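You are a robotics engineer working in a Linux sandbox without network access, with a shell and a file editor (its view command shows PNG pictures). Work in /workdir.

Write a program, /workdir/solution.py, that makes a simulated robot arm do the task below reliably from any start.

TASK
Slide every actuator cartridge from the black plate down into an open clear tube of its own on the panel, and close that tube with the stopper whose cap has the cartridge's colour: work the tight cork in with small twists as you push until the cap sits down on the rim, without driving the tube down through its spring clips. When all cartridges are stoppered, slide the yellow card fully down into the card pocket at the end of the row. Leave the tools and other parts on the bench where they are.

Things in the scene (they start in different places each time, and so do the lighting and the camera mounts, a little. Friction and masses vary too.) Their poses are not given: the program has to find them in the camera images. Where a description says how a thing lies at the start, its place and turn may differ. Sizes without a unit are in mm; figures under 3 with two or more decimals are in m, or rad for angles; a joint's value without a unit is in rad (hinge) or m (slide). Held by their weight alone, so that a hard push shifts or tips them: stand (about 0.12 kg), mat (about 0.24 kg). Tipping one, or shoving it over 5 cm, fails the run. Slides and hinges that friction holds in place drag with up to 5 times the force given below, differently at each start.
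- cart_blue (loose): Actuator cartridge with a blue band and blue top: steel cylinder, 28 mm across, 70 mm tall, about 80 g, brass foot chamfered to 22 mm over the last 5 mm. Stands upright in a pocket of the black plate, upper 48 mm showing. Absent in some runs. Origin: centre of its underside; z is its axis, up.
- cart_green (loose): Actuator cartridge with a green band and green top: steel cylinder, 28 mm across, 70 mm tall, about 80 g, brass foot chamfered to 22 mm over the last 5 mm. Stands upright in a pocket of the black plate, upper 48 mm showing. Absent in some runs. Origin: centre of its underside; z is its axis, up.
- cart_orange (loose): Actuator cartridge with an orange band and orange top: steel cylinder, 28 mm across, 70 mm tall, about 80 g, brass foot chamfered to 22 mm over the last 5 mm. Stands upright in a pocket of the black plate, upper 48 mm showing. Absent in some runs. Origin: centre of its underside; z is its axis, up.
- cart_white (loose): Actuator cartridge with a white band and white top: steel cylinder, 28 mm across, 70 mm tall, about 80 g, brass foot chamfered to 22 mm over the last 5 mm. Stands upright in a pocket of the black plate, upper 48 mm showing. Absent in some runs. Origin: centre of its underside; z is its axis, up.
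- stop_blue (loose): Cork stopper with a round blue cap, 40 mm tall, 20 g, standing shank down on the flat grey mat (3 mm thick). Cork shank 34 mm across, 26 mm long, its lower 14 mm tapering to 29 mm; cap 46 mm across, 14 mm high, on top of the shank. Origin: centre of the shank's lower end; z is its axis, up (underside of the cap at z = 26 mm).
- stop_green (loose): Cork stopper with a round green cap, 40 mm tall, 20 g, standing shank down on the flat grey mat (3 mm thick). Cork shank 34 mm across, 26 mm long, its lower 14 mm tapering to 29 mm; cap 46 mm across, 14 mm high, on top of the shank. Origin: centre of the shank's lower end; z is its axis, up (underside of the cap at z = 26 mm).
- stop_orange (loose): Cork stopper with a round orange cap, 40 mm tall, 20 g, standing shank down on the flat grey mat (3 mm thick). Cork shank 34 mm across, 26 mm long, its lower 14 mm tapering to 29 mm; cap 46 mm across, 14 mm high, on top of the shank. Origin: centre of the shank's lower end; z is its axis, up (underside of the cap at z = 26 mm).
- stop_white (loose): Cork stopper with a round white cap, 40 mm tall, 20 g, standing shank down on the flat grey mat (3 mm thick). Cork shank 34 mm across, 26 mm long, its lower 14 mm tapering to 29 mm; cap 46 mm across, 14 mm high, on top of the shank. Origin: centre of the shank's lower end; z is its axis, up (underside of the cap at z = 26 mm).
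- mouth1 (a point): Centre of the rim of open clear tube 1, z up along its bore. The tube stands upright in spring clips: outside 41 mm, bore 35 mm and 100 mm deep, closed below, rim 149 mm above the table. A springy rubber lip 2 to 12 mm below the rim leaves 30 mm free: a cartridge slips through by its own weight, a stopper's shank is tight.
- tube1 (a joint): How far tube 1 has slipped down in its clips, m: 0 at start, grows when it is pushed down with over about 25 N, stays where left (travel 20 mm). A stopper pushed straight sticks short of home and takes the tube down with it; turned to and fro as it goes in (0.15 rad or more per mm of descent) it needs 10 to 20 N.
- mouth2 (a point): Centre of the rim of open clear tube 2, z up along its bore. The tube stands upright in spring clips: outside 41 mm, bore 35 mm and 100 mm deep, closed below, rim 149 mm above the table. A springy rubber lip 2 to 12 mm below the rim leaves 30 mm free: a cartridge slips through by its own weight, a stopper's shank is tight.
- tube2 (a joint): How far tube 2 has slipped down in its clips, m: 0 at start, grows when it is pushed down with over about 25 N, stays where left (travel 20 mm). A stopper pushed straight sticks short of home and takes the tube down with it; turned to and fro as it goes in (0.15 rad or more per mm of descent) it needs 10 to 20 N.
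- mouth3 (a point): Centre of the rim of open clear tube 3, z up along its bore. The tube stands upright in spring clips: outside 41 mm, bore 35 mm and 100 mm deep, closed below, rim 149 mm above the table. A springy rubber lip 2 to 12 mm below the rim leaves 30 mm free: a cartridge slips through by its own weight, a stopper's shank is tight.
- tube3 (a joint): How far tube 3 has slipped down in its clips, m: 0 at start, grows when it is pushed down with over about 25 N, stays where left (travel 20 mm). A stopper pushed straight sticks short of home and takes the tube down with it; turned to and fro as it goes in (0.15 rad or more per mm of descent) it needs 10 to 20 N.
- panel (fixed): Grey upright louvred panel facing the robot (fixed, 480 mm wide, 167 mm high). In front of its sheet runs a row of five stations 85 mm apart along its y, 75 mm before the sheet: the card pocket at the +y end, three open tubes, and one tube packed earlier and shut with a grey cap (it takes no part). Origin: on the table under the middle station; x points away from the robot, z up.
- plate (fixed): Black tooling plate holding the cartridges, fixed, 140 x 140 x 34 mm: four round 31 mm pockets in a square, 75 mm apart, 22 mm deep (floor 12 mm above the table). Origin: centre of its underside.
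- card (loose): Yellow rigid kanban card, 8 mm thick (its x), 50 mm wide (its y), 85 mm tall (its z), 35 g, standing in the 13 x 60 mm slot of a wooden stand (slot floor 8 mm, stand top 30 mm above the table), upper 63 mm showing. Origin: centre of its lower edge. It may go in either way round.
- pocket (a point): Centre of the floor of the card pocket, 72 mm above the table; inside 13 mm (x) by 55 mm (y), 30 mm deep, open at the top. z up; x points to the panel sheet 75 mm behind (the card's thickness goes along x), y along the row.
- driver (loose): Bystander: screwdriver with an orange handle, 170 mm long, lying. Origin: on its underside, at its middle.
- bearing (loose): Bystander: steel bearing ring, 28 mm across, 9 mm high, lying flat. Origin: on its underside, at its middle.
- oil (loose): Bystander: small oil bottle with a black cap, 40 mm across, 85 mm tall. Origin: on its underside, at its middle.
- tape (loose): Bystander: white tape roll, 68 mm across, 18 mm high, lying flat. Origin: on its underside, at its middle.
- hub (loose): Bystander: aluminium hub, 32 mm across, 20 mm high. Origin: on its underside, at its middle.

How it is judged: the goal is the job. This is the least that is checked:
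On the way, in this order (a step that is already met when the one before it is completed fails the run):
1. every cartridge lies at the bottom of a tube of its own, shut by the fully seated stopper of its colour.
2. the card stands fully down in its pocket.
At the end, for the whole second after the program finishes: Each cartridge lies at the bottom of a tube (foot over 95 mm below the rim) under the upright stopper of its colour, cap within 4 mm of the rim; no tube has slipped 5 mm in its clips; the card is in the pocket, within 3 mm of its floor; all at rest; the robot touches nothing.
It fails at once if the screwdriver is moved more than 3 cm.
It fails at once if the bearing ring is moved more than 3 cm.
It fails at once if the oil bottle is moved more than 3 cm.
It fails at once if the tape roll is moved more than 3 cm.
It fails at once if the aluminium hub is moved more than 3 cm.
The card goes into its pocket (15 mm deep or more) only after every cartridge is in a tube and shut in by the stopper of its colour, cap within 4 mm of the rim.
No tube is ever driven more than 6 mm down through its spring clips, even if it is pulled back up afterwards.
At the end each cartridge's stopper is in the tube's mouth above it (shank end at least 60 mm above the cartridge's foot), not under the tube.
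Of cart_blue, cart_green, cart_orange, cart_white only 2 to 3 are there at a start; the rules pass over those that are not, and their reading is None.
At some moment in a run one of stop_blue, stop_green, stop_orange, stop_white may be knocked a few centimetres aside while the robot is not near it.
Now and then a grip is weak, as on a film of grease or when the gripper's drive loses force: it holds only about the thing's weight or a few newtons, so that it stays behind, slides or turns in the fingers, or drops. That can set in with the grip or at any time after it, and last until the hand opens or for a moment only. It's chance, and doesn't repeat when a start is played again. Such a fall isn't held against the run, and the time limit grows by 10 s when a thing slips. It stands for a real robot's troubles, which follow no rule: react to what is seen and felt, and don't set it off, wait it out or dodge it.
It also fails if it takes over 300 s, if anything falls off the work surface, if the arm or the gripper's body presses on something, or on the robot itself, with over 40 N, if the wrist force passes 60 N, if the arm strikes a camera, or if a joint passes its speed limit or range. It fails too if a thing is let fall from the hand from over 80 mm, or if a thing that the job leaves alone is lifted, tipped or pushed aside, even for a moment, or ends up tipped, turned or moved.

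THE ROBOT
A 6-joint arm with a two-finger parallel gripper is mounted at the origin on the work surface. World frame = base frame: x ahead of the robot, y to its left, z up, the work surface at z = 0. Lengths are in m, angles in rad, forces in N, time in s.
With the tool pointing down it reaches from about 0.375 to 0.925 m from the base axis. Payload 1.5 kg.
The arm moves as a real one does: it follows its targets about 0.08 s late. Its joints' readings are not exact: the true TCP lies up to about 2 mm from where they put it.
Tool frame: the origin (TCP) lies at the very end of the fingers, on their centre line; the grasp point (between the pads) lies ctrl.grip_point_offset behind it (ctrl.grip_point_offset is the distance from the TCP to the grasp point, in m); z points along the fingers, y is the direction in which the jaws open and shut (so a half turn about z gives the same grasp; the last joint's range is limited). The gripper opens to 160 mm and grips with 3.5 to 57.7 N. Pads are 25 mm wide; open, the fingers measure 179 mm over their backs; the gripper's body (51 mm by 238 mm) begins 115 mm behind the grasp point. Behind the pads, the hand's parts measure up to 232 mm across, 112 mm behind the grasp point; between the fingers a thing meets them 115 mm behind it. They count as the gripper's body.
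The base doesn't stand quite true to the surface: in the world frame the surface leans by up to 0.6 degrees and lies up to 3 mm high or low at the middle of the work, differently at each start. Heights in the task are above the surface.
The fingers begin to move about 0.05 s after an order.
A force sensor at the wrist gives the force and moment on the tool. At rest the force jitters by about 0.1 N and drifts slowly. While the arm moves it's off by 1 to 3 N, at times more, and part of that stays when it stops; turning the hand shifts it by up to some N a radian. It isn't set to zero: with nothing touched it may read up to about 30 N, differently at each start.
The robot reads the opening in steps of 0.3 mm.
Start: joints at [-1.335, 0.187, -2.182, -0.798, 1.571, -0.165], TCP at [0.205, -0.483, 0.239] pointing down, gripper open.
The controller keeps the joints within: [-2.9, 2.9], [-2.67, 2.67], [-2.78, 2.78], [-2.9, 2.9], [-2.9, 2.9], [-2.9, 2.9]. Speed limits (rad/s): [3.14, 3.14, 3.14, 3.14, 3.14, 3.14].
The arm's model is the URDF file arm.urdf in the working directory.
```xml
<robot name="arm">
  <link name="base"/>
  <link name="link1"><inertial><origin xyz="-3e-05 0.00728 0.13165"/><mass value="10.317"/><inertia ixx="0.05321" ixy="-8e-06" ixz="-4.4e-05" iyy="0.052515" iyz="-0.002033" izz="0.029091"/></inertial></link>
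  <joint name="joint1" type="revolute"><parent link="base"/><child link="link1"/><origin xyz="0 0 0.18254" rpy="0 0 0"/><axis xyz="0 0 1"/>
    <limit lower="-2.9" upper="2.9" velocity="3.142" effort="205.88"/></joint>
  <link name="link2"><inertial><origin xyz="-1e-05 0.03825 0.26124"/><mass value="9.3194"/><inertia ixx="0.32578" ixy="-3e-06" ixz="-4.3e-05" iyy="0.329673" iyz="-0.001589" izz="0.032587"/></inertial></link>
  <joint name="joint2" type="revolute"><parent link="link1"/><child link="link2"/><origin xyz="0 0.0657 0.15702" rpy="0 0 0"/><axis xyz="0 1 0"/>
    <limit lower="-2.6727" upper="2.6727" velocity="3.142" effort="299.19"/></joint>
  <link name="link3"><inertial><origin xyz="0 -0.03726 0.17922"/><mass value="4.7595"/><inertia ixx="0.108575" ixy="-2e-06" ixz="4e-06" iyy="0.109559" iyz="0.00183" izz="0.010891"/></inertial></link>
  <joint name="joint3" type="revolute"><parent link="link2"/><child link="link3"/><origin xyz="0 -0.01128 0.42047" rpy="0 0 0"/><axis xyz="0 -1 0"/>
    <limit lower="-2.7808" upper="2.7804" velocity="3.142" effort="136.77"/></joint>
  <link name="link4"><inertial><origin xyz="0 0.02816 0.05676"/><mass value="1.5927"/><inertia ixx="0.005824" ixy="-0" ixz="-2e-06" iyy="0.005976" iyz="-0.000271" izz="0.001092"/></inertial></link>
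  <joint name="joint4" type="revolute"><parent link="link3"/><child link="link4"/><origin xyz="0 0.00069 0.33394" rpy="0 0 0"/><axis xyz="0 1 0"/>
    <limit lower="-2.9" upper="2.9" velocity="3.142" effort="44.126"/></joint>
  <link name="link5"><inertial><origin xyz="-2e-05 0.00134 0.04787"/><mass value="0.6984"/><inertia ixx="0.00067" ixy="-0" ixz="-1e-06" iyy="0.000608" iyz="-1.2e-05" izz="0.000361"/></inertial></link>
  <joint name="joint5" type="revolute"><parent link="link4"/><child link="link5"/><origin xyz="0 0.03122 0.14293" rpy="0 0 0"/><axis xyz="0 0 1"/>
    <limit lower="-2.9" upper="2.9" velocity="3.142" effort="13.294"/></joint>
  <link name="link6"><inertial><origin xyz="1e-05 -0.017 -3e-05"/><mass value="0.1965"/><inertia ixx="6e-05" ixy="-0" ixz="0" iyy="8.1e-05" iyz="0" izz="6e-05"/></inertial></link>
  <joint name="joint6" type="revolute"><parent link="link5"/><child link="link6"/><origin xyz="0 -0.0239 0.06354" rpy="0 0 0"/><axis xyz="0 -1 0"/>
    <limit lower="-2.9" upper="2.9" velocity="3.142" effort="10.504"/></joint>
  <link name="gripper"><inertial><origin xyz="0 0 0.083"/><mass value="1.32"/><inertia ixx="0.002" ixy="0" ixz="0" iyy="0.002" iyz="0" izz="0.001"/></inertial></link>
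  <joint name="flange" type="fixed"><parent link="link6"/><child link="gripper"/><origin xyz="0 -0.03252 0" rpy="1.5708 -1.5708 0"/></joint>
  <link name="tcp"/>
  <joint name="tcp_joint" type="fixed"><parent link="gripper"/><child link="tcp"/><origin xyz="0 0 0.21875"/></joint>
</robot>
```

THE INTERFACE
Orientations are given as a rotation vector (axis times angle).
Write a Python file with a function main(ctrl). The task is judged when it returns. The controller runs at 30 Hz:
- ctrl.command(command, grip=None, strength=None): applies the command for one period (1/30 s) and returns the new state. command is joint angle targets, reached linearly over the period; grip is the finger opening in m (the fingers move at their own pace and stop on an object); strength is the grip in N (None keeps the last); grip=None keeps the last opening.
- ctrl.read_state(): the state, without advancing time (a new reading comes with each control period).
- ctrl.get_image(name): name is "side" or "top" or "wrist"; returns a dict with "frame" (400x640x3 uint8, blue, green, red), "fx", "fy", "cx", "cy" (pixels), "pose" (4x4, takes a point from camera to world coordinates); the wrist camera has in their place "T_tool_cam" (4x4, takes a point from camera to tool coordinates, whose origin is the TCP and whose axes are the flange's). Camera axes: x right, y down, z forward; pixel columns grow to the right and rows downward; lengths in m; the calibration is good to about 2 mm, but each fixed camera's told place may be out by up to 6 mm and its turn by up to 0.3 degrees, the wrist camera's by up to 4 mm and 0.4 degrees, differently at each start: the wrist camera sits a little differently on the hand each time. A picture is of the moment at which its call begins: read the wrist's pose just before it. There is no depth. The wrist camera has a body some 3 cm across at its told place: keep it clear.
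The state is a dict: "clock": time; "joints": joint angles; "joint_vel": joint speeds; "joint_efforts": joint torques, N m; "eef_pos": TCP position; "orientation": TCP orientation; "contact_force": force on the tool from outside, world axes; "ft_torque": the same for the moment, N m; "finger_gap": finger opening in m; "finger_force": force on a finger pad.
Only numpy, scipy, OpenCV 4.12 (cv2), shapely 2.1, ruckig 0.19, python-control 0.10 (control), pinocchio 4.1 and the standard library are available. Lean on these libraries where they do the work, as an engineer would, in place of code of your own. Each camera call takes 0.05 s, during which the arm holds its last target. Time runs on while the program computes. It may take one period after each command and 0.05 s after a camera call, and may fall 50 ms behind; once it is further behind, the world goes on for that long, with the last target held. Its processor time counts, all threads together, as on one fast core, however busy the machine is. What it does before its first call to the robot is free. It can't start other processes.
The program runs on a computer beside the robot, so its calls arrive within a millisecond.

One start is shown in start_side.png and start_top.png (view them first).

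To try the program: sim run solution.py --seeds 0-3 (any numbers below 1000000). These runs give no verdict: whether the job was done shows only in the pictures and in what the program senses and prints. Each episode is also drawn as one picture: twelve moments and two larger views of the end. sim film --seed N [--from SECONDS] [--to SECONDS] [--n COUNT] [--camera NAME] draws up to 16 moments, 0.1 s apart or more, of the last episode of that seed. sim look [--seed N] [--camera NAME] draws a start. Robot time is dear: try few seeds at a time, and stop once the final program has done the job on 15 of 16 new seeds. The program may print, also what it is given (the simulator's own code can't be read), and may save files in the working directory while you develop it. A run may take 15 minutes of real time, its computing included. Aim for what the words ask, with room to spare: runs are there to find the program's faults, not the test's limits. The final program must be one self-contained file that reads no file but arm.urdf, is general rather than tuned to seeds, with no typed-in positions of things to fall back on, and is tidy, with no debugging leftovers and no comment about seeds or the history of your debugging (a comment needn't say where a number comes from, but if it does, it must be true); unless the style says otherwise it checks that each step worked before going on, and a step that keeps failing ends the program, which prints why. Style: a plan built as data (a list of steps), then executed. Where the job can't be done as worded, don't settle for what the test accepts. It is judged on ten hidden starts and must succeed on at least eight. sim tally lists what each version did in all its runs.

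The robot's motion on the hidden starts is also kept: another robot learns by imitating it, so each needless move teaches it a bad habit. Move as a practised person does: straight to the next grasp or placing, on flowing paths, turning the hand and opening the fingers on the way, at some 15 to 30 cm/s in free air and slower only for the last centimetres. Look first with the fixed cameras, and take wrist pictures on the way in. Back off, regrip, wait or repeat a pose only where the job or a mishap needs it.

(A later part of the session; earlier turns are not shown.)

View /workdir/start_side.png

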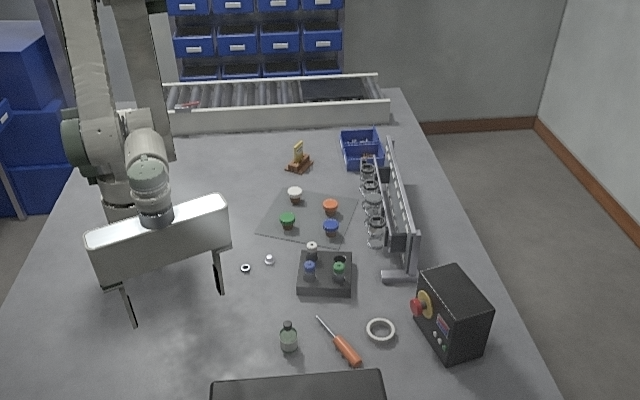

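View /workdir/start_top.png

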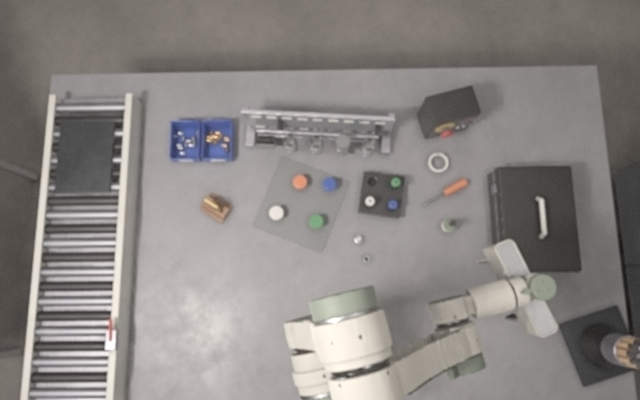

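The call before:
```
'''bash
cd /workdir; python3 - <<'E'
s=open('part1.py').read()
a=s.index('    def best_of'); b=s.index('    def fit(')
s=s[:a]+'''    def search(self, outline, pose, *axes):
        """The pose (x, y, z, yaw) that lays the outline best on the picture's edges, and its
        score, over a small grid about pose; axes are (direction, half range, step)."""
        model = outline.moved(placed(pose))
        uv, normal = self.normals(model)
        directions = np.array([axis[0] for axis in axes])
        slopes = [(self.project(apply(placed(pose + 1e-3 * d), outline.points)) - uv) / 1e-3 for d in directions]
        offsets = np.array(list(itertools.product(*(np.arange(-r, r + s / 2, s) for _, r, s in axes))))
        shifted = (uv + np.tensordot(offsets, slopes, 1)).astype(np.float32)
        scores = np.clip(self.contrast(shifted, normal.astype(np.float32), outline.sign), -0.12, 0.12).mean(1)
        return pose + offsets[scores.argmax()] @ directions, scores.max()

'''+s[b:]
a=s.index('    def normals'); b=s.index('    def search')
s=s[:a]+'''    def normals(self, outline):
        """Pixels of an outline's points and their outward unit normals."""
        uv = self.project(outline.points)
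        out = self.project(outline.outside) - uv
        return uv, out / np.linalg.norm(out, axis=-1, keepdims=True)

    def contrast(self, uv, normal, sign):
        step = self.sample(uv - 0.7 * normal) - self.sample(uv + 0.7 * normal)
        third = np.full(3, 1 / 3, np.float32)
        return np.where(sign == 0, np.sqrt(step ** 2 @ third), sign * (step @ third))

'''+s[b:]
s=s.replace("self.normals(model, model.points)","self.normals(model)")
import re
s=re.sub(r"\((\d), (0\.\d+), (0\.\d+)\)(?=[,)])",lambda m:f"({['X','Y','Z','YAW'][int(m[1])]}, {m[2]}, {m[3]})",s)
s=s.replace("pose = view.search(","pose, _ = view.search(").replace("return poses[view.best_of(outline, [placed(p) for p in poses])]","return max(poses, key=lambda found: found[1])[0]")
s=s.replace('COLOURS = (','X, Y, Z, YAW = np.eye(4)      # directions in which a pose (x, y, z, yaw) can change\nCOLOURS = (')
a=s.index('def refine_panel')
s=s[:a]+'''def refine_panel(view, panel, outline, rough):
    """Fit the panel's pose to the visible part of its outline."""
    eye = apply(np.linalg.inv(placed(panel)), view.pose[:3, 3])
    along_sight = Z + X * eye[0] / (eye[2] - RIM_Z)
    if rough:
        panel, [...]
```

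```text
207:    def search(self, outline, pose, *axes):
321:        pose, _ = view.search(outline, pose, (X, 0.015, 0.003), (Y, 0.06, 0.003))
322:        poses.append(view.search(outline, pose, (X, 0.003, 0.001), (Y, 0.006, 0.002), (YAW, 0.015, 0.005)))
416:        pose, _ = view.search(pad, np.zeros(4), (X, 0.008, 0.0007), (Y, 0.010, 0.0007))
451:        pose, _ = view.search(card_outline(), np.r_[top, yaw], (X, 0.006, 0.001), (Y, 0.006, 0.001),
457:        pose, _ = view.search(top_outline(view, part.kind, pose[:3]), pose,
481:        panel, _ = view.search(outline.only(outline.sign > 0), panel, (X, 0.018, 0.001), (YAW, 0.024, 0.004))
482:        panel, _ = view.search(outline, panel, (X, 0.002, 0.001), (Y, 0.016, 0.001), (along_sight, 0.006, 0.003))
483:    panel, _ = view.search(outline, panel, (X, 0.002, 0.001), (Y, 0.002, 0.001),
runs/207710 4 [-4.9 -2.  -0.1 -0. ] 0.46
data/p2 6 [-7.1 -2.1 -1.  -1.1] 0.65
data/p2 8 [-6.9 -1.5 -1.4 -0.2] 0.64
data/p2 10 [-8.3 -1.2 -1.   0.3] 0.59
data/p209497 6 [ 4.1  4.2 -1.9  0.4] 0.59
data/p209497 8 [ 4.1  5.  -1.8  3.7] 0.51
data/p209497 10 [ 3.3  4.8 -0.5  4.1] 0.41
data/p248256 6 [ 3.7  3.9  0.1 -5. ] 0.53
data/p248256 8 [ 4.1  4.9  0.6 -5.8] 0.64
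data/p248256 10 [ 2.6  4.6 -0.1 -5.2] 0.66
data/p188265 6 [ 0.7 -0.9  1.   0.2] 0.72
data/p188265 8 [ 1.1 -0.2  1.2  1.6] 0.71
data/p188265 10 [-0.4 -0.9 -0.2  1.6] 0.62
seed 2: ran (54.77 s, 0.13 s of it while the program computed)
  peaks (forces smoothed over 0.04 s; joint_speed as a share of its limit): {'wrist_N': 21.55, 'joint_speed': 0.72}
  printed:
    [2.8 #2] blue cartridge [-5.66  0.2   0.  ] -2.215838741063392e-10 [-0.07  0.  ]
    [3.9 #3]  in hand [-1.44 -0.8  -0.  ]
    [5.9 #4] panel [-4.84 -2.05  0.01  0.23] 0.5076335877862596
    [7.5 #5] mouth [ 0.1   0.86  0.   -0.  ] 0.5735294117647058
    [9.1 #6] blue stopper [-5.07  1.25 -0.  ] 8.333371239129278e-10 [-0.07  0.  ]
    [10.0 #7]  in hand [0.02 1.53 0.01]
    [12.4 #7]   tw 0.01 [ 0.    0.   23.94] -0.06 [-0.9  0.7  2.1] -0.01
    [12.5 #7]   tw 0.06 [ 0.    0.   23.78] 0.1 [-0.9  0.7  2.1] -0.04
    [12.5 #7]   tw 0.12 [ 0.    0.   23.55] 0.34 [-0.9  0.5  2.1] -0.06
    [12.5 #7]   tw 0.19 [ 0.    0.   23.28] 0.66 [-0.4  0.4  1.7] -0.05
    [12.6 #7]   tw 0.25 [ 0.    0.   23.04] 0.93 [-0.2  0.7  0.9] -0.04
    [12.6 #7]   tw 0.24 [ 0.    0.   23.02] 0.95 [0.2 0.9 0.4] 0.02
    [12.6 #7]   tw 0.22 [ 0.    0.   22.91] 1.01 [-0.6  0.5  0.3] 0.03
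    [12.7 #7]   tw 0.17 [ 0.    0.   22.73] 1.07 [-0.3  0.5  0.8] 0.03
    [12.7 #7]   tw 0.11 [ 0.    0.   22.49] 1.16 [ 0.4 -0.3 -0.7] 0.04
    [12.7 #7]   tw 0.04 [ 0.    0.   22.22] 1.36 [ 0.7 -0.7 -0.3] 0.03
    [12.8 #7]   tw -0.04 [ 0.    0.   21.93] 1.52 [ 1.2 -0.6 -0.4] 0.02
    [12.8 #7]   tw -0.11 [ 0.    0.   21.66] 1.58 [ 0.9 -0.3 -0.2] 0.02
    [12.8 #7]   tw -0.17 [ 0.    0.   21.42] 1.51 [ 0.8  0.2 -0.2] 0.02
    [12.9 #7]   tw -0.22 [ 0.    0.   21.24] 1.39 [ 0.9  0.3 -0.1] -0.0
    [12.9 #7]   tw -0.24 [ 0.    0.   21.14] 1.22 [ 0.7  0.6 -0.2] -0.01
    [12.9 #7]   tw -0.25 [ 0.    0.   21.12] 1.0 [ 0.6 -0.3 -0.7] -0.02
    [13.0 #7]   tw -0.23 [ 0.    0.   21.06] 0.92 [ 0.8 -0.8 -0.5] -0.02
    [13.0 #7]   tw -0.19 [ 0.    0.   20.91] 1.0 [ 1.  -0.9 -0.5] -0.02
    [13.0 #7]   tw -0.14 [ 0.   0.  20.7] 1.21 [ 0.8 -0.9 -0.4] -0.02
    [13.1 #7]   tw -0.07 [ 0.    0.   20.43] 1.43 [ 0.8 -0.5 -0.4] -0.03
    [13.1 #7]   tw 0.0 [ 0.    0.   20.15] 1.58 [ 1.1 -0.2 -0.5] -0.02
    [13.1 #7]   tw 0.08 [ 0.    0.   19.87] 1.65 [ 1.4  0.2 -0.4] -0.02
    [13.2 #7]   tw 0.14 [ 0.    0.   19.61] 1.64 [ 1.2  0.3 -0.2] -0.01
    [13.2 #7]   tw 0.2 [ 0.   0.  19.4] 1.56 [ 1.6  0.2 -0.2] -0.01
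    [13.2 #7]   tw 0.23 [ 0.    0.   19.26] 1.41 [ 1.6 -0.1 -0.6] -0.01
    [13.3 #7]   tw 0.25 [ 0.    0.   19.21] 1.21 [ 1.6  0.5 -0.3] 0.02
    [13.3 #7]   tw 0.24 [ 0.    0.   19.18] 1.05 [ 1.5  1.5 -0.3] 0.01
    [13.3 #7]   tw 0.21 [ 0.    0.   19.07] 1.03 [ 1.2  1.  -0.1] 0.01
    [13.4 #7]   tw 0.17 [ 0.    0.   18.88] 1.19 [ 1.4  0.6 -0.4] 0.04
    [13.4 #7]   tw 0.1 [ 0.    0.   18.64] 1.43 [ 1.4  0.5 -0.3] 0.04
    [13.4 #7]   tw 0.03 [ 0.    0.   18.37] 1.66 [ 1.5 -0.1 -0.4] 0.03
    [13.5 #7]   tw -0.04 [ 0.    0.   18.08] 1.79 [ 1.2  0.3 -0.5] 0.04
    [13.5 #7]   tw -0.11 [ 0.    0.   17.81] 1.84 [ 1.5 -0.1  0.2] 0.03
    [13.5 #7]   tw -0.17 [ 0.    0.   17.57] 1.83 [ 1.5 -0.5 -0.1] 0.02
    [13.6 #7]   tw -0.22 [ 0.   0.  17.4] 1.74 [ 1.4 -0.1 -0. ] 0.02
    [13.6 #7]   tw -0.25 [ 0.   0.  17.3] 1.6 [ 1.2 -0.5 -0. ] 0.02
    [13.6 #7]   tw -0.25 [ 0.    0.   17.29] 1.43 [ 0.9 -1.5  0.2] 0.02
    [13.7 #7]   tw -0.23 [ 0.    0.   17.22] 1.38 [ 1.2 -1.3  0.7] 0.02
    [13.7 #7]   tw -0.19 [ 0.    0.   17.07] 1.49 [ 1.2 -1.2  0.7] 0.01
    [13.7 #7]   tw -0.13 [ 0.    0.   16.85] 1.7 [ 1.1 -1.1  0.7] -0.05
    [13.8 #7]   tw -0.07 [ 0.    0.   16.59] 1.9 [ 1.  -1.   0.7] -0.07
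    [13.8 #7]   tw 0.01 [ 0.   0.  16.3] 2.02 [ 1.1 -0.6  0.5] -0.07
    [13.8 #7]   tw 0.08 [ 0.    0.   16.02] 2.12 [ 1.  -0.9  1. ] -0.07
    [13.9 #7]   tw 0.15 [ 0.    0.   15.76] 2.17 [ 1.  -0.7  1.3] -0.08
    [13.9 #7]   tw 0.2 [ 0.    0.   15.56] 2.13 [ 0.7 -0.   0.8] -0.08
    [13.9 #7]   tw 0.24 [ 0.    0.   15.43] 2.03 [1.  0.6 2.6] -0.07
    [14.0 #7]   tw 0.25 [ 0.    0.   15.37] 1.88 [0.9 0.9 2.5] -0.07
    [14.0 #7]   tw 0.24 [ 0.    0.   15.34] 1.77 [0.2 1.2 3.1] -0.08
    [14.0 #7]   tw 0.21 [ 0.    0.   15.22] 1.82 [-0.1  0.8  3. ] -0.07
    [14.1 #7]   tw 0.16 [ 0.    0.   15.04] 1.99 [0.2 1.  3.1] 0.01
    [14.1 #7]   tw 0.1 [ 0.    0.   14.79] 2.21 [0.3 1.1 3.3] 0.15
    [14.1 #7]   tw 0.03 [ 0.    0.   14.52] 2.38 [0.7 0.8 3.1] 0.14
    [14.2 #7]   tw -0.05 [ 0.    0.   14.23] 2.51 [0.5 1.1 3.8] 0.14
    [14.2 #7]   tw -0.12 [ 0.    0.   13.96] 2.59 [1.  0.6 4.1] 0.13
    [14.2 #7]   tw -0.18 [ 0.    0.   13.73] 2.62 [-0.3  0.2  4. ] 0.16
    [14.3 #7]   tw -0.22 [ 0.    0.   13.56] 2.6 [-0.6  0.4  4. ] 0.15
    [14.3 #7]   tw -0.25 [ 0.    0.   13.47] 2.52 [-0.9  0.6  4.5] 0.15
    [14.3 #7]   tw -0.25 [ 0.    0.   13.46] 2.4 [-0.3  0.6  4.9] 0.14
    [14.4 #7]   tw -0.23 [ 0.    0.   13.38] 2.39 [-0.7  0.4  5.1] 0.13
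    [14.4 #7]   tw -0.19 [ 0.    0.   13.22] 2.52 [-0.8 -0.3  5.5] 0.11
    [14.4 #7]   tw -0.13 [ 0.  0. 13.] 2.73 [-1.1 -0.1  5.7] -0.1
    [14.5 #7]   tw -0.06 [ 0.    0.   12.74] 2.96 [-1.3 -0.2  5.6] -0.2
    [14.5 #7]   tw 0.01 [ 0.    0.   12.45] 3.12 [-1.6  0.1  5.6] -0.22
    [14.5 #7]   tw 0.09 [ 0.    0.   12.17] 3.25 [-1.3  0.4  6. ] -0.24
    [14.6 #7]   tw 0.15 [-0.    0.   11.92] 3.32 [-2.1  0.8  5.7] -0.24
    [14.6 #7]   tw 0.2 [-0.01  0.   11.72] 3.31 [-2.4  1.9  7.6] -0.21
    [14.6 #7]   tw 0.24 [-0.01  0.01 11.59] 3.23 [-2.3  2.3  8.1] -0.22
    [14.7 #7]   tw 0.25 [-0.03  0.02 11.54] 3.09 [-2.7  2.6  8.7] -0.23
    [14.7 #7]   tw 0.24 [-0.04  0.04 11.5 ] 2.98 [-2.3  3.   9.1] -0.18
    [14.7 #7]   tw 0.21 [-0.04  0.05 11.38] 3.02 [-2.3  2.6  8.8] -0.15
    [14.8 #7]   tw 0.16 [-0.05  0.06 11.19] 3.19 [-2.5  2.6  8.7] -0.01
    [14.8 #7]   tw 0.1 [-0.07  0.07 10.95] 3.42 [-2.6  2.6  8.5] 0.26
    [14.8 #7]   tw 0.02 [-0.08  0.08 10.67] 3.59 [-2.9  2.2  8.3] 0.28
    [14.9 #7]   tw -0.05 [-0.1   0.08 10.38] 3.71 [-2.8  1.9  8.1] 0.25
    [14.9 #7]   tw -0.12 [-0.11  0.08 10.11] 3.77 [-2.3  1.5  7.9] 0.27
    [14.9 #7]   tw -0.18 [-0.11  0.08  9.88] 3.81 [-2.4  1.4  8.4] 0.27
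    [15.0 #7]   tw -0.22 [-0.14  0.08  9.72] 3.76 [-3.4  0.9  8.5] 0.3
    [15.0 #7]   tw -0.25 [-0.17  0.08  9.63] 3.66 [-3.6  0.3  9.3] 0.28
    [15.0 #7]   tw -0.25 [-0.2   0.08  9.63] 3.5 [-3.2  1.   9.4] 0.2
    [15.1 #7]   tw -0.23 [-0.22  0.08  9.55] 3.49 [-3.   0.2  9.2] 0.22
    [15.1 #7]   tw -0.18 [-0.24  0.08  9.39] 3.63 [-3.1  0.9 10. ] 0.14
    [15.1 #7]   tw -0.13 [-0.26  0.08  9.16] 3.84 [-3.2  1.1  9.6] -0.16
    [15.2 #7]   tw -0.06 [-0.28  0.08  8.9 ] 4.06 [-3.   1.   9.8] -0.3
    [15.2 #7]   tw 0.02 [-0.31  0.08  8.61] 4.21 [-3.4  0.8  9.3] -0.34
    [15.2 #7]   tw 0.09 [-0.33  0.08  8.33] 4.31 [-2.8  1.5  9.4] -0.36
    [15.3 #7]   tw 0.15 [-0.35  0.08  8.08] 4.34 [-2.9  1.5 10. ] -0.36
    [15.3 #7]   tw 0.21 [-0.38  0.08  7.88] 4.31 [-3.6  1.8 10. ] -0.32
    [15.3 #7]   tw 0.24 [-0.4   0.1   7.76] 4.2 [-3.1  2.9 10.8] -0.27
    [15.4 #7]   tw 0.25 [-0.43  0.12  7.71] 4.05 [-3.7  3.4 11.5] -0.33
    [15.4 #7]   tw 0.24 [-0.47  0.16  7.67] 3.95 [-3.9  3.8 11.9] -0.27
    [15.4 #7]   tw 0.21 [-0.52  0.18  7.55] 3.97 [-4.3  3.  12.4] -0.1
    [15.5 #7]   tw 0.16 [-0.55  0.2   7.35] 4.13 [-3.6  3.  11.3] 0.13
    [15.5 #7]   tw 0.09 [-0.58  0.22  7.1 ] 4.34 [-3.5  2.8 11.6] 0.36
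    [15.5 #7]   tw 0.02 [-0.6   0.24  6.82] 4.48 [-3.2  3.  10.5] 0.21
    [15.6 #7]   tw -0.06 [-0.63  0.24  6.54] 4.58 [-3.4  2.1  9.6] 0.27
    [15.6 #7]   tw -0.13 [-0.66  0.24  6.27] 4.64 [-3.4  2.1 10.8] 0.35
    [15.6 #7]   tw -0.18 [-0.7   0.25  6.05] 4.68 [-4.   2.3 12.3] 0.41
    [15.7 #7]   tw -0.23 [-0.72  0.26  5.88] 4.65 [-3.3  2.5 11.5] 0.44
    [15.7 #7]   tw -0.25 [-0.74  0.26  5.8 ] 4.55 [-3.1  1.9 11.9] 0.32
    [15.7 #7]   tw -0.25 [-0.78  0.26  5.8 ] 4.43 [-3.5  1.1 12.3] 0.34
    [15.8 #7]   tw -0.22 [-0.82  0.26  5.71] 4.45 [-4.1  1.1 12.6] 0.23
    [15.8 #7]   tw -0.18 [-0.85  0.26  5.55] 4.59 [-3.8  2.2 13.1] 0.12
    [15.8 #7]   tw -0.12 [-0.89  0.26  5.32] 4.82 [-3.8  1.7 12.5] -0.27
    [15.9 #7]   tw -0.05 [-0.92  0.26  5.06] 5.06 [-3.7  1.8 12.4] -0.48
    [15.9 #7]   tw 0.02 [-0.97  0.26  4.77] 5.31 [-4.3  1.7 13.4] -0.5
    [15.9 #7]   tw 0.09 [-1.01  0.28  4.49] 5.53 [-4.   2.9 13.8] -0.49
    [16.0 #7]   tw 0.16 [-1.06  0.29  4.26] 5.7 [-4.6  2.7 15.4] -0.48
    [16.0 #7]   tw 0.21 [-1.11  0.3   4.09] 5.82 [-4.5  2.4 15.4] -0.41
    [16.0 #7]   tw 0.24 [-1.2   0.31  4.03] 5.83 [-6.3  2.5 17. ] -0.39
    [16.1 #7]   tw 0.25 [-1.27  0.35  4.02] 5.78 [-5.8  3.7 17.6] -0.44
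    [16.1 #7]   tw 0.24 [-1.38  0.4   4.02] 5.74 [-7.3  4.6 19.1] -0.38
    [16.1 #7]   tw 0.2 [-1.47  0.45  3.99] 5.75 [-6.8  4.7 18.1] -0.28
    [16.2 #7]   tw 0.15 [-1.58  0.5   3.97] 5.76 [-7.   4.6 18.6] -0.02
    [16.2 #7]   tw 0.09 [-1.67  0.55  3.94] 5.78 [-6.8  4.4 18.5] 0.44
    [16.2 #7]   tw 0.01 [-1.76  0.58  3.89] 5.79 [-6.3  3.4 18.3] 0.45
    [16.3 #7]   tw -0.06 [-1.85  0.63  4.02] 5.65 [-6.7  4.8 20.9] 0.42
    [16.3 #7]   tw -0.13 [-1.91  0.64  3.9 ] 5.76 [-4.9  2.5 17.2] 0.41
    [16.3 #7]   tw -0.19 [-1.97  0.68  3.92] 5.72 [-5.   4.  19.4] 0.39
    [16.4 #7]   tw -0.23 [-2.02  0.71  3.91] 5.75 [-4.7  3.2 18.6] 0.41
    [16.6 #8]  seated None
    [18.2 #9] green cartridge [-7.87  0.7   0.  ] 1.0398019911018106e-09 [-0.07  0.  ]
    [19.2 #10]  in hand None
    [21.0 #11] panel [-0.46  0.28  0.33  2.15] 0.4889867841409692
    [22.6 #12] mouth [-0.6   0.53 -0.   -0.  ] 0.47058823529411764
    [23.9 #13] green stopper [-4.3   1.35 -0.  ] -6.220459218627561e-11 [-0.07  0.  ]
    [24.9 #14]  in hand [-1.33  0.06 -0.  ]
    [27.3 #14]   tw 0.01 [ 0.    0.   23.94] -0.14 [-0.7  0.2  1.9] -0.0
    [27.3 #14]   tw 0.06 [ 0.    0.   23.78] 0.04 [-0.8  0.2  1.7] -0.03
    [27.4 #14]   tw 0.12 [ 0.    0.   23.55] 0.26 [-0.8  0.3  1.6] -0.04
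    [27.4 #14]   tw 0.19 [ 0.    0.   23.28] 0.54 [-1.2  0.8  1.6] -0.04
    [27.4 #14]   tw 0.25 [ 0.    0.   23.04] 0.86 [-1.   1.5  1.4] -0.03
    [27.4 #14]   tw 0.24 [ 0.    0.   23.02] 0.96 [-1.   1.5  0.8] 0.02
    [27.5 #14]   tw 0.22 [ 0.    0.   22.91] 1.08 [-0.8  1.2  0. ] 0.05
    [27.5 #14]   tw 0.17 [ 0.    0.   22.73] 1.21 [-0.   0.8  0.3] 0.02
    [27.6 #14]   tw 0.11 [ 0.    0.   22.49] 1.41 [-0.1  1.2  0.6] 0.03
    [27.6 #14]   tw 0.04 [ 0.    0.   22.22] 1.67 [-0.5  0.5  0.7] 0.04
    [27.6 #14]   tw -0.04 [ 0.    0.   21.93] 1.9 [-0.4 -0.4  0.4] 0.03
    [27.6 #14]   tw -0.11 [ 0.    0.   21.66] 2.09 [-0.6 -1.   0.5] 0.02
    [27.7 #14]   tw -0.17 [ 0.    0.   21.42] 2.2 [-0.9 -1.4  1.2] 0.04
    [27.7 #14]   tw -0.22 [ 0.    0.   21.24] 2.24 [-0.  -1.1  1.4] 0.01
    [27.8 #14]   tw -0.24 [ 0.    0.   21.14] 2.19 [-0.1 -0.5  2.4] 0.01
    [27.8 #14]   tw -0.25 [ 0.    0.   21.12] 2.06 [-0.4 -0.9  2.4] 0.02
    [27.8 #14]   tw -0.23 [ 0.    0.   21.06] 2.01 [-0.1 -2.   2.6] 0.0
    [27.9 #14]   tw -0.19 [ 0.    0.   20.91] 2.08 [-0.4 -1.9  2.3] -0.0
    [27.9 #14]   tw -0.14 [ 0.   0.  20.7] 2.01 [-0.5 -1.7  2.4] -0.04
    [27.9 #14]   tw -0.07 [ 0.    0.   20.43] 1.95 [0.8 0.8 0.3] -0.03
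    [27.9 #14]   tw 0.0 [ 0.    0.   20.15] 2.08 [ 1.6 -0.  -0.3] -0.03
    [28.0 #14]   tw 0.08 [ 0.    0.   19.87] 2.16 [ 2.   0.4 -0.1] -0.03
    [28.0 #14]   tw 0.14 [ 0.    0.   19.61] 2.12 [2.1 0.2 0.2] -0.02
    [28.1 #14]   tw 0.2 [ 0.   0.  19.4] 2.02 [2.1 0.2 0.2] -0.01
    [28.1 #14]   tw 0.23 [ 0.    0.   19.26] 1.89 [ 1.7 -0.6 -0.1] 0.01
    [28.1 #14]   tw 0.25 [ 0.    0.   19.21] 1.7 [1.7 0.6 0.5] 0.01
    [28.1 #14]   tw 0.24 [ 0.    0.   19.18] 1.52 [1.7 0.7 0.5] -0.0
    [28.2 #14]   tw 0.21 [ 0.    0.   19.07] 1.5 [1.9 0.5 0.1] 0.01
    [28.2 #14]   tw 0.17 [ 0.    0.   18.88] 1.66 [2.  0.7 0.4] 0.02
    [28.2 #14]   tw 0.1 [ 0.01  0.   18.64] 1.9 [2.1 0.4 0.4] 0.03
    [28.3 #14]   tw 0.03 [ 0.02  0.   18.37] 2.14 [ 2.7 -0.1  0.1] 0.05
    [28.3 #14]   tw -0.04 [ 0.03  0.   18.08] 2.27 [ 2.1 -0.9  0.5] 0.05
    [28.4 #14]   tw -0.11 [ 0.03  0.   17.81] 2.3 [ 2.1 -0.9  0.7] 0.03
    [28.4 #14]   tw -0.17 [ 0.03  0.   17.57] 2.26 [ 2.1 -1.   1.1] 0.03
    [28.4 #14]   tw -0.22 [ 0.04  0.   17.4 ] 2.16 [ 2.5 -0.6  0.8] 0.02
    [28.4 #14]   tw -0.25 [ 0.05  0.   17.3 ] 2.0 [ 2.5 -1.1  0.5] 0.02
    [28.5 #14]   tw -0.25 [ 0.07  0.   17.29] 1.8 [ 2.8 -1.1  0.2] 0.01
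    [28.5 #14]   tw -0.23 [ 0.08  0.   17.22] 1.73 [ 2.7 -0.7  0.6] 0.01
    [28.6 #14]   tw -0.19 [ 0.09  0.   17.07] 1.83 [ 2.6 -1.3  0.5] 0.01
    [28.6 #14]   tw -0.13 [ 0.09  0.   16.85] 2.03 [ 2.2 -1.6  0.8] -0.02
    [28.6 #14]   tw -0.07 [ 0.1   0.   16.59] 2.24 [ 2.4 -1.1  0.7] -0.05
    [28.6 #14]   tw 0.01 [ 0.12  0.   16.3 ] 2.36 [ 3.  -0.9  0.3] -0.05
    [28.7 #14]   tw 0.08 [ 0.14  0.   16.02] 2.42 [ 3.  -0.9  0.6] -0.04
    [28.7 #14]   tw 0.15 [ 0.17  0.   15.76] 2.44 [ 3.6 -0.2  0.5] -0.04
    [28.8 #14]   tw 0.2 [ 0.21  0.   15.56] 2.37 [ 3.8 -0.3  1.1] -0.05
    [28.8 #14]   tw 0.24 [ 0.22  0.   15.43] 2.24 [2.6 0.4 1.3] -0.04
    [28.8 #14]   tw 0.25 [ 0.23  0.   15.37] 2.07 [2.7 0.7 1.7] -0.03
    [28.9 #14]   tw 0.24 [ 0.25  0.   15.34] 1.95 [2.5 0.8 2. ] -0.05
    [28.9 #14]   tw 0.21 [ 0.25  0.   15.22] 1.98 [2.  1.1 2.3] -0.03
    [28.9 #14]   tw 0.16 [ 0.25  0.   15.04] 2.15 [1.8 1.2 2.2] 0.02
    [28.9 #14]   tw 0.1 [ 0.25  0.   14.79] 2.37 [1.7 1.1 2.3] 0.11
    [29.0 #14]   tw 0.03 [ 0.25  0.   14.52] 2.53 [1.9 0.5 2.2] 0.11
    [29.0 #14]   tw -0.05 [ 0.25  0.   14.23] 2.65 [2.3 0.5 2.9] 0.1
    [29.1 #14]   tw -0.12 [ 0.25  0.   13.96] 2.72 [2.1 0.1 2.1] 0.11
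    [29.1 #14]   tw -0.18 [ 0.26  0.   13.73] 2.73 [ 2.4 -0.9  3.1] 0.11
    [29.1 #14]   tw -0.22 [ 0.26  0.   13.56] 2.71 [ 2.  -0.9  2.8] 0.13
    [29.1 #14]   tw -0.25 [ 0.26  0.   13.47] 2.63 [ 1.5 -0.8  3.3] 0.12
    [29.2 #14]   tw -0.25 [ 0.26  0.   13.46] 2.48 [ 1.1 -0.9  4.4] 0.1
    [29.2 #14]   tw -0.23 [ 0.26  0.   13.38] 2.47 [ 0.5 -0.9  5. ] 0.1
    [29.2 #14]   tw -0.19 [ 0.26  0.   13.22] 2.6 [ 0.5 -1.3  5.1] 0.08
    [29.3 #14]   tw -0.13 [ 0.26  0.   13.  ] 2.81 [ 0.4 -1.   4.8] -0.1
    [29.3 #14]   tw -0.06 [ 0.26  0.   12.74] 3.02 [ 0.2 -0.8  4.8] -0.18
    [29.4 #14]   tw 0.01 [ 0.26  0.   12.45] 3.17 [ 0.8 -0.6  4.2] -0.18
    [29.4 #14]   tw 0.09 [ 0.26  0.   12.17] 3.27 [ 0.7 -0.4  5.4] -0.19
    [29.4 #14]   tw 0.15 [ 0.26  0.   11.92] 3.33 [ 1.  -0.2  5.5] -0.18
    [29.4 #14]   tw 0.2 [ 0.26  0.   11.72] 3.32 [0.8 0.4 5.8] -0.19
    [29.5 #14]   tw 0.24 [ 0.26  0.   11.59] 3.25 [0.6 0.9 6.7] -0.2
    [29.5 #14]   tw 0.25 [ 0.26  0.   11.54] 3.13 [0.3 1.2 7.4] -0.21
    [29.6 #14]   tw 0.24 [ 0.26  0.   11.5 ] 3.04 [-0.3  2.1  7.8] -0.2
    [29.6 #14]   tw 0.21 [ 0.26  0.01 11.38] 3.09 [-0.2  2.2  7.9] -0.15
    [29.6 #14]   tw 0.16 [ 0.26  0.01 11.19] 3.26 [-1.1  2.   8.2] -0.01
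    [29.6 #14]   tw 0.1 [ 0.26  0.01 10.95] 3.49 [-1.   1.9  8. ] 0.25
    [29.7 #14]   tw 0.02 [ 0.26  0.01 10.67] 3.67 [-1.   1.3  8.2] 0.27
    [29.7 #14]   tw -0.05 [ 0.26  0.01 10.38] 3.81 [-1.5  1.4  8.1] 0.27
    [29.8 #14]   tw -0.12 [ 0.26  0.01 10.11] 3.88 [-1.3  1.5  8.2] 0.25
    [29.8 #14]   tw -0.18 [0.26 0.01 9.88] 3.91 [-1.9  0.7  8.1] 0.28
    [29.8 #14]   tw -0.22 [0.26 0.01 9.72] 3.88 [-1.5 -0.   8. ] 0.28
    [29.9 #14]   tw -0.25 [0.26 0.01 9.63] 3.77 [-1.8 -0.2  7.9] 0.27
    [29.9 #14]   tw -0.25 [0.26 0.01 9.63] 3.61 [-1.7  0.   8.6] 0.22
    [29.9 #14]   tw -0.23 [0.26 0.01 9.55] 3.59 [-2.2 -0.6  9.4] 0.23
    [29.9 #14]   tw -0.18 [0.24 0.01 9.39] 3.71 [-2.7 -0.5  9.4] 0.14
    [30.0 #14]   tw -0.13 [0.23 0.01 9.16] 3.92 [-2.6 -0.4 10. ] -0.14
    [30.0 #14]   tw -0.06 [0.22 0.01 8.9 ] 4.16 [-2.7 -0.6 10. ] -0.32
    [30.1 #14]   tw 0.02 [0.21 0.01 8.61] 4.31 [-2.1 -0.9  9.1] -0.28
    [30.1 #14]   tw 0.09 [0.21 0.01 8.33] 4.39 [-2.1 -0.   9.9] -0.31
    [30.1 #14]   tw 0.15 [0.2  0.01 8.08] 4.39 [-2.4  0.1  9.9] -0.27
    [30.1 #14]   tw 0.21 [0.2  0.01 7.88] 4.34 [-2.   0.7 10.1] -0.28
    [30.2 #14]   tw 0.24 [0.19 0.01 7.76] 4.23 [-2.9  1.5 11.2] -0.28
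    [30.2 #14]   tw 0.25 [0.16 0.01 7.71] 4.08 [-3.3  2.5 11.2] -0.22
    [30.2 #14]   tw 0.24 [0.14 0.03 7.67] 3.99 [-2.9  2.9 10.8] -0.29
    [30.3 #14]   tw 0.21 [0.11 0.04 7.55] 4.06 [-3.4  2.6 12.2] -0.23
    [30.3 #14]   tw 0.16 [0.1  0.05 7.35] 4.22 [-2.6  2.3 11.4] -0.04
    [30.4 #14]   tw 0.09 [0.09 0.05 7.1 ] 4.46 [-2.5  2.2 11.3] 0.35
    [30.4 #14]   tw 0.02 [0.07 0.05 6.82] 4.61 [-3.   1.8 11.5] 0.25
    [30.4 #14]   tw -0.06 [0.05 0.05 6.54] 4.67 [-3.3  1.3 10.9] 0.25
    [30.4 #14]   tw -0.13 [0.02 0.05 6.27] 4.7 [-3.2  1.6 12.2] 0.35
    [30.5 #14]   tw -0.18 [0.02 0.05 6.05] 4.69 [-2.3  0.4 10.6] 0.39
    [30.5 #14]   tw -0.23 [-0.01  0.05  5.88] 4.65 [-3.2  0.1 12. ] 0.4
    [30.6 #14]   tw -0.25 [-0.03  0.05  5.8 ] 4.55 [-3.   1.2 12.6] 0.37
    [30.6 #14]   tw -0.25 [-0.05  0.05  5.8 ] 4.41 [-3.3  0.6 12.6] 0.32
    [30.6 #14]   tw -0.22 [-0.08  0.05  5.71] 4.42 [-3.5 -0.1 13. ] 0.38
    [30.6 #14]   tw -0.18 [-0.12  0.05  5.55] 4.49 [-4.1 -0.2 12.7] 0.08
    [30.7 #14]   tw -0.12 [-0.14  0.05  5.32] 4.67 [-2.7  0.1 11.5] -0.3
    [30.7 #14]   tw -0.05 [-0.15  0.05  5.06] 4.87 [-2.9  0.3 11.8] -0.48
    [30.8 #14]   tw 0.02 [-0.19  0.05  4.77] 5.02 [-3.8  0.2 12.2] -0.49
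    [30.8 #14]   tw 0.09 [-0.21  0.05  4.49] 5.19 [-3.   0.9 12.4] -0.43
    [30.8 #14]   tw 0.16 [-0.25  0.05  4.24] 5.33 [-3.9  0.3 13.7] -0.46
    [30.9 #14]   tw 0.21 [-0.29  0.05  4.05] 5.46 [-4.2  0.8 14.5] -0.48
    [30.9 #14]   tw 0.24 [-0.35  0.05  3.95] 5.49 [-4.9  1.2 15.6] -0.46
    [30.9 #14]   tw 0.25 [-0.44  0.06  3.93] 5.46 [-6.1  2.5 17.2] -0.31
    [30.9 #14]   tw 0.24 [-0.51  0.06  3.9 ] 5.45 [-5.7  1.9 16.6] -0.32
    [31.0 #14]   tw 0.2 [-0.59  0.08  3.86] 5.48 [-5.8  2.7 17.6] -0.25
    [31.0 #14]   tw 0.15 [-0.66  0.09  3.76] 5.57 [-5.6  2.6 17. ] 0.01
    [31.1 #14]   tw 0.09 [-0.72  0.1   3.64] 5.69 [-5.3  2.6 17.2] 0.46
    [31.1 #14]   tw 0.01 [-0.78  0.11  3.48] 5.81 [-4.7  2.2 16.7] 0.48
    [31.1 #14]   tw -0.06 [-0.86  0.13  3.42] 5.85 [-6.   3.1 18.2] 0.41
    [31.1 #14]   tw -0.13 [-0.92  0.13  3.3 ] 5.97 [-5.   1.4 17.2] 0.45
    [31.2 #14]   tw -0.19 [-0.96  0.13  3.17] 6.1 [-4.1  2.2 16.6] 0.45
    [31.2 #14]   tw -0.23 [-1.03  0.13  3.09] 6.17 [-5.3  1.1 17. ] 0.41
    [31.2 #14]   tw -0.25 [-1.07  0.13  3.04] 6.22 [-4.2  0.4 16.6] 0.38
    [31.3 #14]   tw -0.25 [-1.13  0.13  3.04] 6.21 [-5.1  0.1 18. ] 0.38
    [31.3 #14]   tw -0.22 [-1.19  0.13  3.  ] 6.23 [-5.   0.4 17.3] 0.25
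    [31.4 #14]   tw -0.18 [-1.26  0.13  2.99] 6.24 [-5.5 -0.1 18.6] 0.09
    [31.4 #14]   tw -0.12 [-1.33  0.13  2.94] 6.29 [-5.4  0.2 18.1] -0.3
    [31.4 #14]   tw -0.05 [-1.4   0.13  2.92] 6.32 [-5.3  0.4 18.7] -0.38
    [31.4 #14]   tw 0.03 [-1.46  0.13  2.84] 6.38 [-4.9 -0.8 18. ] -0.48
    [31.5 #14]   tw 0.1 [-1.5   0.13  2.82] 6.37 [-4.3  1.  18.6] -0.48
    [31.5 #14]   tw 0.16 [-1.58  0.13  2.78] 6.4 [-5.8  1.8 18.5] -0.36
    [31.6 #14]   tw 0.21 [-1.63  0.13  2.76] 6.42 [-4.4  2.1 18.4] -0.45
    [31.6 #14]   tw 0.24 [-1.7   0.14  2.75] 6.41 [-5.5  2.1 19. ] -0.36
    [31.6 #14]   tw 0.25 [-1.74  0.14  2.74] 6.39 [-4.4  1.9 17.7] -0.42
    [31.6 #14]   tw 0.24 [-1.82  0.15  2.77] 6.35 [-6.   2.7 21. ] -0.39
    [31.9 #15]  seated None
    [33.4 #16] white cartridge [-5.75 -1.45  0.  ] 4.951565998274337e-10 [-0.07  0.  ]
    [34.4 #17]  in hand [-0.58 -0.77 -0.  ]
    [36.1 #18] panel [-1.13  1.11 -2.92  3.87] 0.38860103626943004
    [37.8 #19] mouth [-1.28 -0.23  0.   -0.  ] 0.4411764705882353
    [39.3 #20] white stopper [-5.91 -1.17 -0.  ] 5.6674725267405705e-11 [-0.07  0.  ]
    [40.3 #21]  in hand [0.1  0.78 0.  ]
    [42.5 #21]   tw 0.01 [ 0.    0.   24.76] 2.19 [-1.2  0.3  6.2] -0.0
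    [42.5 #21]   tw 0.06 [ 0.   0.  24.6] 1.7 [-1.1 -0.   5.3] -0.04
    [42.5 #21]   tw 0.12 [ 0.    0.   24.37] 1.79 [-0.9  0.5  8.3] -0.07
    [42.6 #21]   tw 0.19 [ 0.   0.  24.1] 2.03 [-1.5  1.4  8.7] -0.08
    [42.6 #21]   tw 0.25 [ 0.    0.   23.86] 2.36 [-1.5  1.5  7.7] -0.07
    [42.6 #21]   tw 0.24 [ 0.    0.   23.84] 2.4 [-0.5  1.9  6.3] -0.02
    [42.7 #21]   tw 0.22 [ 0.    0.   23.73] 2.41 [-0.4  1.3  5.4] -0.01
    [42.7 #21]   tw 0.17 [ 0.    0.   23.55] 2.46 [-0.3  1.4  5.5] -0.01
    [42.7 #21]   tw 0.11 [ 0.    0.   23.31] 2.62 [-0.4  1.7  5.4] 0.02
    [42.8 #21]   tw 0.04 [ 0.    0.   23.04] 2.83 [-0.5  1.6  5. ] 0.01
    [42.8 #21]   tw -0.04 [ 0.    0.   22.75] 2.66 [-0.4  0.9  5.4] 0.03
    [42.8 #21]   tw -0.11 [ 0.    0.   22.48] 2.34 [ 1.6 -0.4  1.2] 0.04
    [42.9 #21]   tw -0.17 [ 0.02  0.   22.24] 2.19 [ 2.8 -1.2  0.6] 0.03
    [42.9 #21]   tw -0.22 [ 0.04  0.   22.06] 2.12 [ 3.4 -1.6  0.8] 0.02
    [42.9 #21]   tw -0.24 [ 0.07  0.   21.96] 1.97 [ 3.3 -1.6  0.8] 0.01
    [43.0 #21]   tw -0.25 [ 0.1   0.   21.95] 1.75 [ 3.3 -1.7  1. ] 0.0
    [43.0 #21]   tw -0.23 [ 0.11  0.   21.88] 1.66 [ 2.9 -1.9  1.3] -0.0
    [43.0 #21]   tw -0.19 [ 0.13  0.   21.73] 1.73 [ 2.8 -1.8  1.2] 0.0
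    [43.1 #21]   tw -0.14 [ 0.15  0.   21.52] 1.89 [ 2.8 -1.7  1.2] -0.02
    [43.1 #21]   tw -0.07 [ 0.16  0.   21.26] 2.12 [ 2.7 -1.3  1.5] -0.04
    [43.1 #21]   tw 0.0 [ 0.17  0.   20.97] 2.3 [ 2.5 -0.8  2. ] -0.05
    [43.2 #21]   tw 0.08 [ 0.19  0.   20.69] 2.37 [ 3.  -0.6  2. ] -0.05
    [43.2 #21]   tw 0.14 [ 0.21  0.   20.43] 2.37 [ 3.  -0.6  2.3] -0.04
    [43.2 #21]   tw 0.2 [ 0.23  0.   20.22] 2.29 [3.1 0.  2. ] -0.03
    [43.3 #21]   tw 0.23 [ 0.27  0.   20.09] 2.16 [4.  0.5 1.3] -0.02
    [43.3 #21]   tw 0.25 [ 0.3   0.   20.03] 1.97 [3.5 0.3 1.6] -0.01
    [43.3 #21]   tw 0.24 [ 0.33  0.   20.  ] 1.82 [3.3 0.3 1.8] -0.01
    [43.4 #21]   tw 0.21 [ 0.36  0.   19.89] 1.82 [3.3 0.9 1.6] 0.0
    [43.4 #21]   tw 0.17 [ 0.38  0.   19.7 ] 1.96 [3.4 0.7 1.6] 0.03
    [43.4 #21]   tw 0.1 [ 0.41  0.   19.46] 2.17 [3.4 0.5 2. ] 0.07
    [43.5 #21]   tw 0.03 [ 0.44  0.   19.19] 2.35 [3.6 0.7 1.6] 0.07
    [43.5 #21]   tw -0.04 [ 0.48  0.   18.9 ] 2.44 [3.7 0.1 2.1] 0.07
    [43.5 #21]   tw -0.11 [ 0.5   0.   18.63] 2.48 [ 3.  -0.8  1.9] 0.06
    [43.6 #21]   tw -0.17 [ 0.51  0.   18.39] 2.48 [ 2.7 -0.5  2.7] 0.07
    [43.6 #21]   tw -0.22 [ 0.52  0.   18.22] 2.4 [ 2.4 -1.2  2.8] 0.07
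    [43.6 #21]   tw -0.25 [ 0.53  0.   18.12] 2.26 [ 2.4 -1.3  2.7] 0.06
    [43.7 #21]   tw -0.25 [ 0.54  0.   18.11] 2.08 [ 2.9 -1.   3.2] 0.06
    [43.7 #21]   tw -0.23 [ 0.55  0.   18.04] 2.04 [ 2.3 -1.1  3.2] 0.06
    [43.7 #21]   tw -0.19 [ 0.55  0.   17.89] 2.14 [ 2.  -1.2  3.8] 0.04
    [43.8 #21]   tw -0.13 [ 0.55  0.   17.67] 2.35 [ 2.1 -1.2  3.7] -0.08
    [43.8 #21]   tw -0.07 [ 0.55  0.   17.41] 2.55 [ 2.1 -1.   4.2] -0.13
    [43.8 #21]   tw 0.01 [ 0.57  0.   17.12] 2.69 [ 2.9 -0.3  3.5] -0.13
    [43.9 #21]   tw 0.08 [ 0.59  0.   16.84] 2.78 [ 2.7 -0.4  3.4] -0.13
    [43.9 #21]   tw 0.15 [ 0.59  0.   16.59] 2.84 [ 2.4 -0.5  4.2] -0.14
    [43.9 #21]   tw 0.2 [ 0.6   0.   16.38] 2.83 [ 2.3 -0.3  4.5] -0.13
    [44.0 #21]   tw 0.24 [ 0.61  0.   16.25] 2.77 [ 2.7 -0.2  4.6] -0.15
    [44.0 #21]   tw 0.25 [ 0.62  0.   16.19] 2.65 [ 2. -0.  5.] -0.13
    [44.0 #21]   tw 0.24 [ 0.62  0.   16.16] 2.55 [ 1.4 -0.1  5.8] -0.13
    [44.1 #21]   tw 0.21 [ 0.62  0.   16.05] 2.61 [1.6 0.6 6. ] -0.12
    [44.1 #21]   tw 0.16 [ 0.62  0.   15.86] 2.77 [1.2 0.8 6.2] -0.02
    [44.1 #21]   tw 0.1 [ 0.62  0.   15.61] 3.01 [1.1 0.7 6.3] 0.22
    [44.2 #21]   tw 0.03 [ 0.62  0.   15.34] 3.2 [1.2 0.5 6. ] 0.21
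    [44.2 #21]   tw -0.05 [ 0.62  0.   15.05] 3.34 [1.3 0.4 5.7] 0.22
    [44.2 #21]   tw -0.12 [ 0.62  0.   14.78] 3.44 [ 0.6 -0.   6.4] 0.23
    [44.3 #21]   tw -0.18 [ 0.62  0.   14.55] 3.48 [ 0.2 -0.1  6.8] 0.21
    [44.3 #21]   tw -0.22 [ 0.62  0.   14.38] 3.45 [-0.2 -0.   8. ] 0.2
    [44.3 #21]   tw -0.25 [ 0.62  0.   14.29] 3.35 [-0.3 -0.3  8.1] 0.25
    [44.4 #21]   tw -0.25 [ 0.62  0.   14.28] 3.21 [-0.6 -0.2  8.5] 0.2
    [44.4 #21]   tw -0.23 [ 0.62  0.   14.2 ] 3.19 [-0.6 -0.8  8.7] 0.19
    [44.4 #21]   tw -0.19 [ 0.62  0.   14.05] 3.29 [-1.6 -0.7  9.2] 0.12
    [44.5 #21]   tw -0.13 [ 0.62  0.   13.83] 3.5 [-1.3 -1.   9.3] -0.12
    [44.5 #21]   tw -0.06 [ 0.62  0.   13.56] 3.73 [-1.2 -0.8  9.2] -0.21
    [44.5 #21]   tw 0.01 [ 0.62  0.   13.28] 3.88 [-0.3 -0.2  8.4] -0.3
    [44.6 #21]   tw 0.09 [ 0.62  0.   12.99] 3.98 [-1.4 -0.1  9.3] -0.27
    [44.6 #21]   tw 0.15 [ 0.62  0.   12.74] 4.02 [-0.9 -0.5  8.9] -0.26
    [44.6 #21]   tw 0.2 [ 0.62  0.   12.54] 3.99 [-1.   0.3  9.4] -0.28
    [44.7 #21]   tw 0.24 [ 0.62  0.   12.41] 3.89 [-1.3  1.1  9.6] -0.25
    [44.7 #21]   tw 0.25 [ 0.62  0.   12.36] 3.71 [-1.1  1.   9.1] -0.24
    [44.7 #21]   tw 0.24 [ 0.62  0.   12.33] 3.59 [-2.   0.8 10.7] -0.24
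    [44.8 #21]   tw 0.21 [ 0.62  0.   12.21] 3.61 [-1.3  1.7 10.6] -0.15
    [44.8 #21]   tw 0.16 [ 0.62  0.   12.01] 3.77 [-1.4  1.1 10.7] 0.01
    [44.8 #21]   tw 0.1 [ 0.62  0.   11.77] 4.0 [-1.6  1.2 10.5] 0.32
    [44.9 #21]   tw 0.02 [ 0.62  0.   11.49] 4.16 [-1.6  0.8 10. ] 0.31
    [44.9 #21]   tw -0.05 [ 0.62  0.   11.2 ] 4.29 [-1.6  1.3 10.2] 0.36
    [44.9 #21]   tw -0.12 [ 0.61  0.   10.93] 4.35 [-2.1  0.3 10.5] 0.3
    [45.0 #21]   tw -0.18 [ 0.61  0.   10.71] 4.34 [-2.5  0.5 11. ] 0.25
    [45.0 #21]   tw -0.22 [ 0.59  0.   10.54] 4.27 [-3.  -0.6 10.8] 0.32
    [45.0 #21]   tw -0.25 [ 0.57  0.   10.45] 4.13 [-2.7 -0.7 11.2] 0.34
    [45.1 #21]   tw -0.25 [ 0.56  0.   10.45] 3.98 [-2.8 -0.9 11.7] 0.26
    [45.1 #21]   tw -0.23 [ 0.55  0.   10.37] 3.94 [-2.2 -0.3 11.2] 0.22
    [45.1 #21]   tw -0.18 [ 0.54  0.   10.21] 4.04 [-2.4 -0.2 12.3] 0.09
    [45.2 #21]   tw -0.13 [0.54 0.   9.98] 4.25 [-2.5 -0.2 12. ] -0.23
    [45.2 #21]   tw -0.06 [0.52 0.   9.72] 4.47 [-2.6  0.  12.1] -0.35
    [45.2 #21]   tw 0.02 [0.51 0.   9.43] 4.62 [-2.7 -0.4 11.8] -0.32
    [45.3 #21]   tw 0.09 [0.47 0.   9.15] 4.69 [-4.1 -0.2 12.4] -0.36
    [45.3 #21]   tw 0.15 [0.43 0.   8.9 ] 4.7 [-3.7 -1.1 13. ] -0.42
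    [45.3 #21]   tw 0.21 [0.42 0.   8.7 ] 4.66 [-2.5  1.2 12.1] -0.37
    [45.4 #21]   tw 0.24 [0.41 0.   8.58] 4.5 [-2.9  1.3 11.3] -0.45
    [45.4 #21]   tw 0.25 [0.38 0.   8.53] 4.39 [-3.2  1.1 13.6] -0.41
    [45.4 #21]   tw 0.24 [0.35 0.   8.49] 4.36 [-3.7  1.4 14. ] -0.17
    [45.5 #21]   tw 0.21 [0.34 0.   8.37] 4.47 [-2.5  2.  12.8] -0.14
    [45.5 #21]   tw 0.16 [0.33 0.   8.17] 4.65 [-2.4  1.7 13.1] 0.1
    [45.5 #21]   tw 0.09 [0.32 0.   7.92] 4.9 [-2.4  1.5 12.4] 0.49
    [45.6 #21]   tw 0.02 [0.29 0.   7.64] 5.14 [-3.3  1.1 14.1] 0.4
    [45.6 #21]   tw -0.06 [0.26 0.   7.36] 5.39 [-3.7  0.3 14.1] 0.49
    [45.6 #21]   tw -0.13 [0.2  0.   7.13] 5.55 [-5.2  0.6 15.6] 0.47
    [45.7 #21]   tw -0.18 [0.12 0.   7.01] 5.61 [-5.7 -0.  16.9] 0.41
    [45.7 #21]   tw -0.23 [0.06 0.   6.94] 5.64 [-5.1  0.1 17.2] 0.41
    [45.7 #21]   tw -0.25 [-0.02  0.    6.95] 5.57 [-5.7  1.1 19.5] 0.46
    [45.8 #21]   tw -0.25 [-0.1   0.    6.95] 5.55 [-6.2  0.4 18.4] 0.35
    [45.8 #21]   tw -0.22 [-0.18  0.    6.94] 5.55 [-6.1 -0.7 18.2] 0.29
    [45.8 #21]   tw -0.18 [-0.28  0.    6.94] 5.53 [-6.7 -0.1 19.1] 0.14
    [45.9 #21]   tw -0.12 [-0.35  0.    6.92] 5.55 [-5.9 -0.2 18.6] -0.27
    [45.9 #21]   tw -0.05 [-0.43  0.    6.93] 5.52 [-5.7 -0.3 19.2] -0.36
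    [45.9 #21]   tw 0.02 [-0.51  0.    6.98] 5.46 [-6.3 -1.2 19.6] -0.57
    [46.0 #21]   tw 0.09 [-0.59  0.    6.99] 5.46 [-5.9  0.7 19.2] -0.25
    [46.0 #21]   tw 0.16 [-0.64  0.    7.02] 5.42 [-4.5  0.5 19.5] -0.41
    [46.2 #22]  seated None
    [47.9 #23] yellow card [-8.46  0.88  0.  ] 0.04707188557060893 [1.6 0. ]
    [49.0 #24]  in hand [18.63  0.36  0.01]
    [52.4 #24] card True [0.   0.   2.63 0.   0.  ] [-3.13 -0.3  10.12]
    [53.5 #25] Done: every cartridge is stoppered and the card is in its pocket.
    rec 207710
seed 2 drawn, picture: /workdir/pics/film_34_2.png
1 run
```

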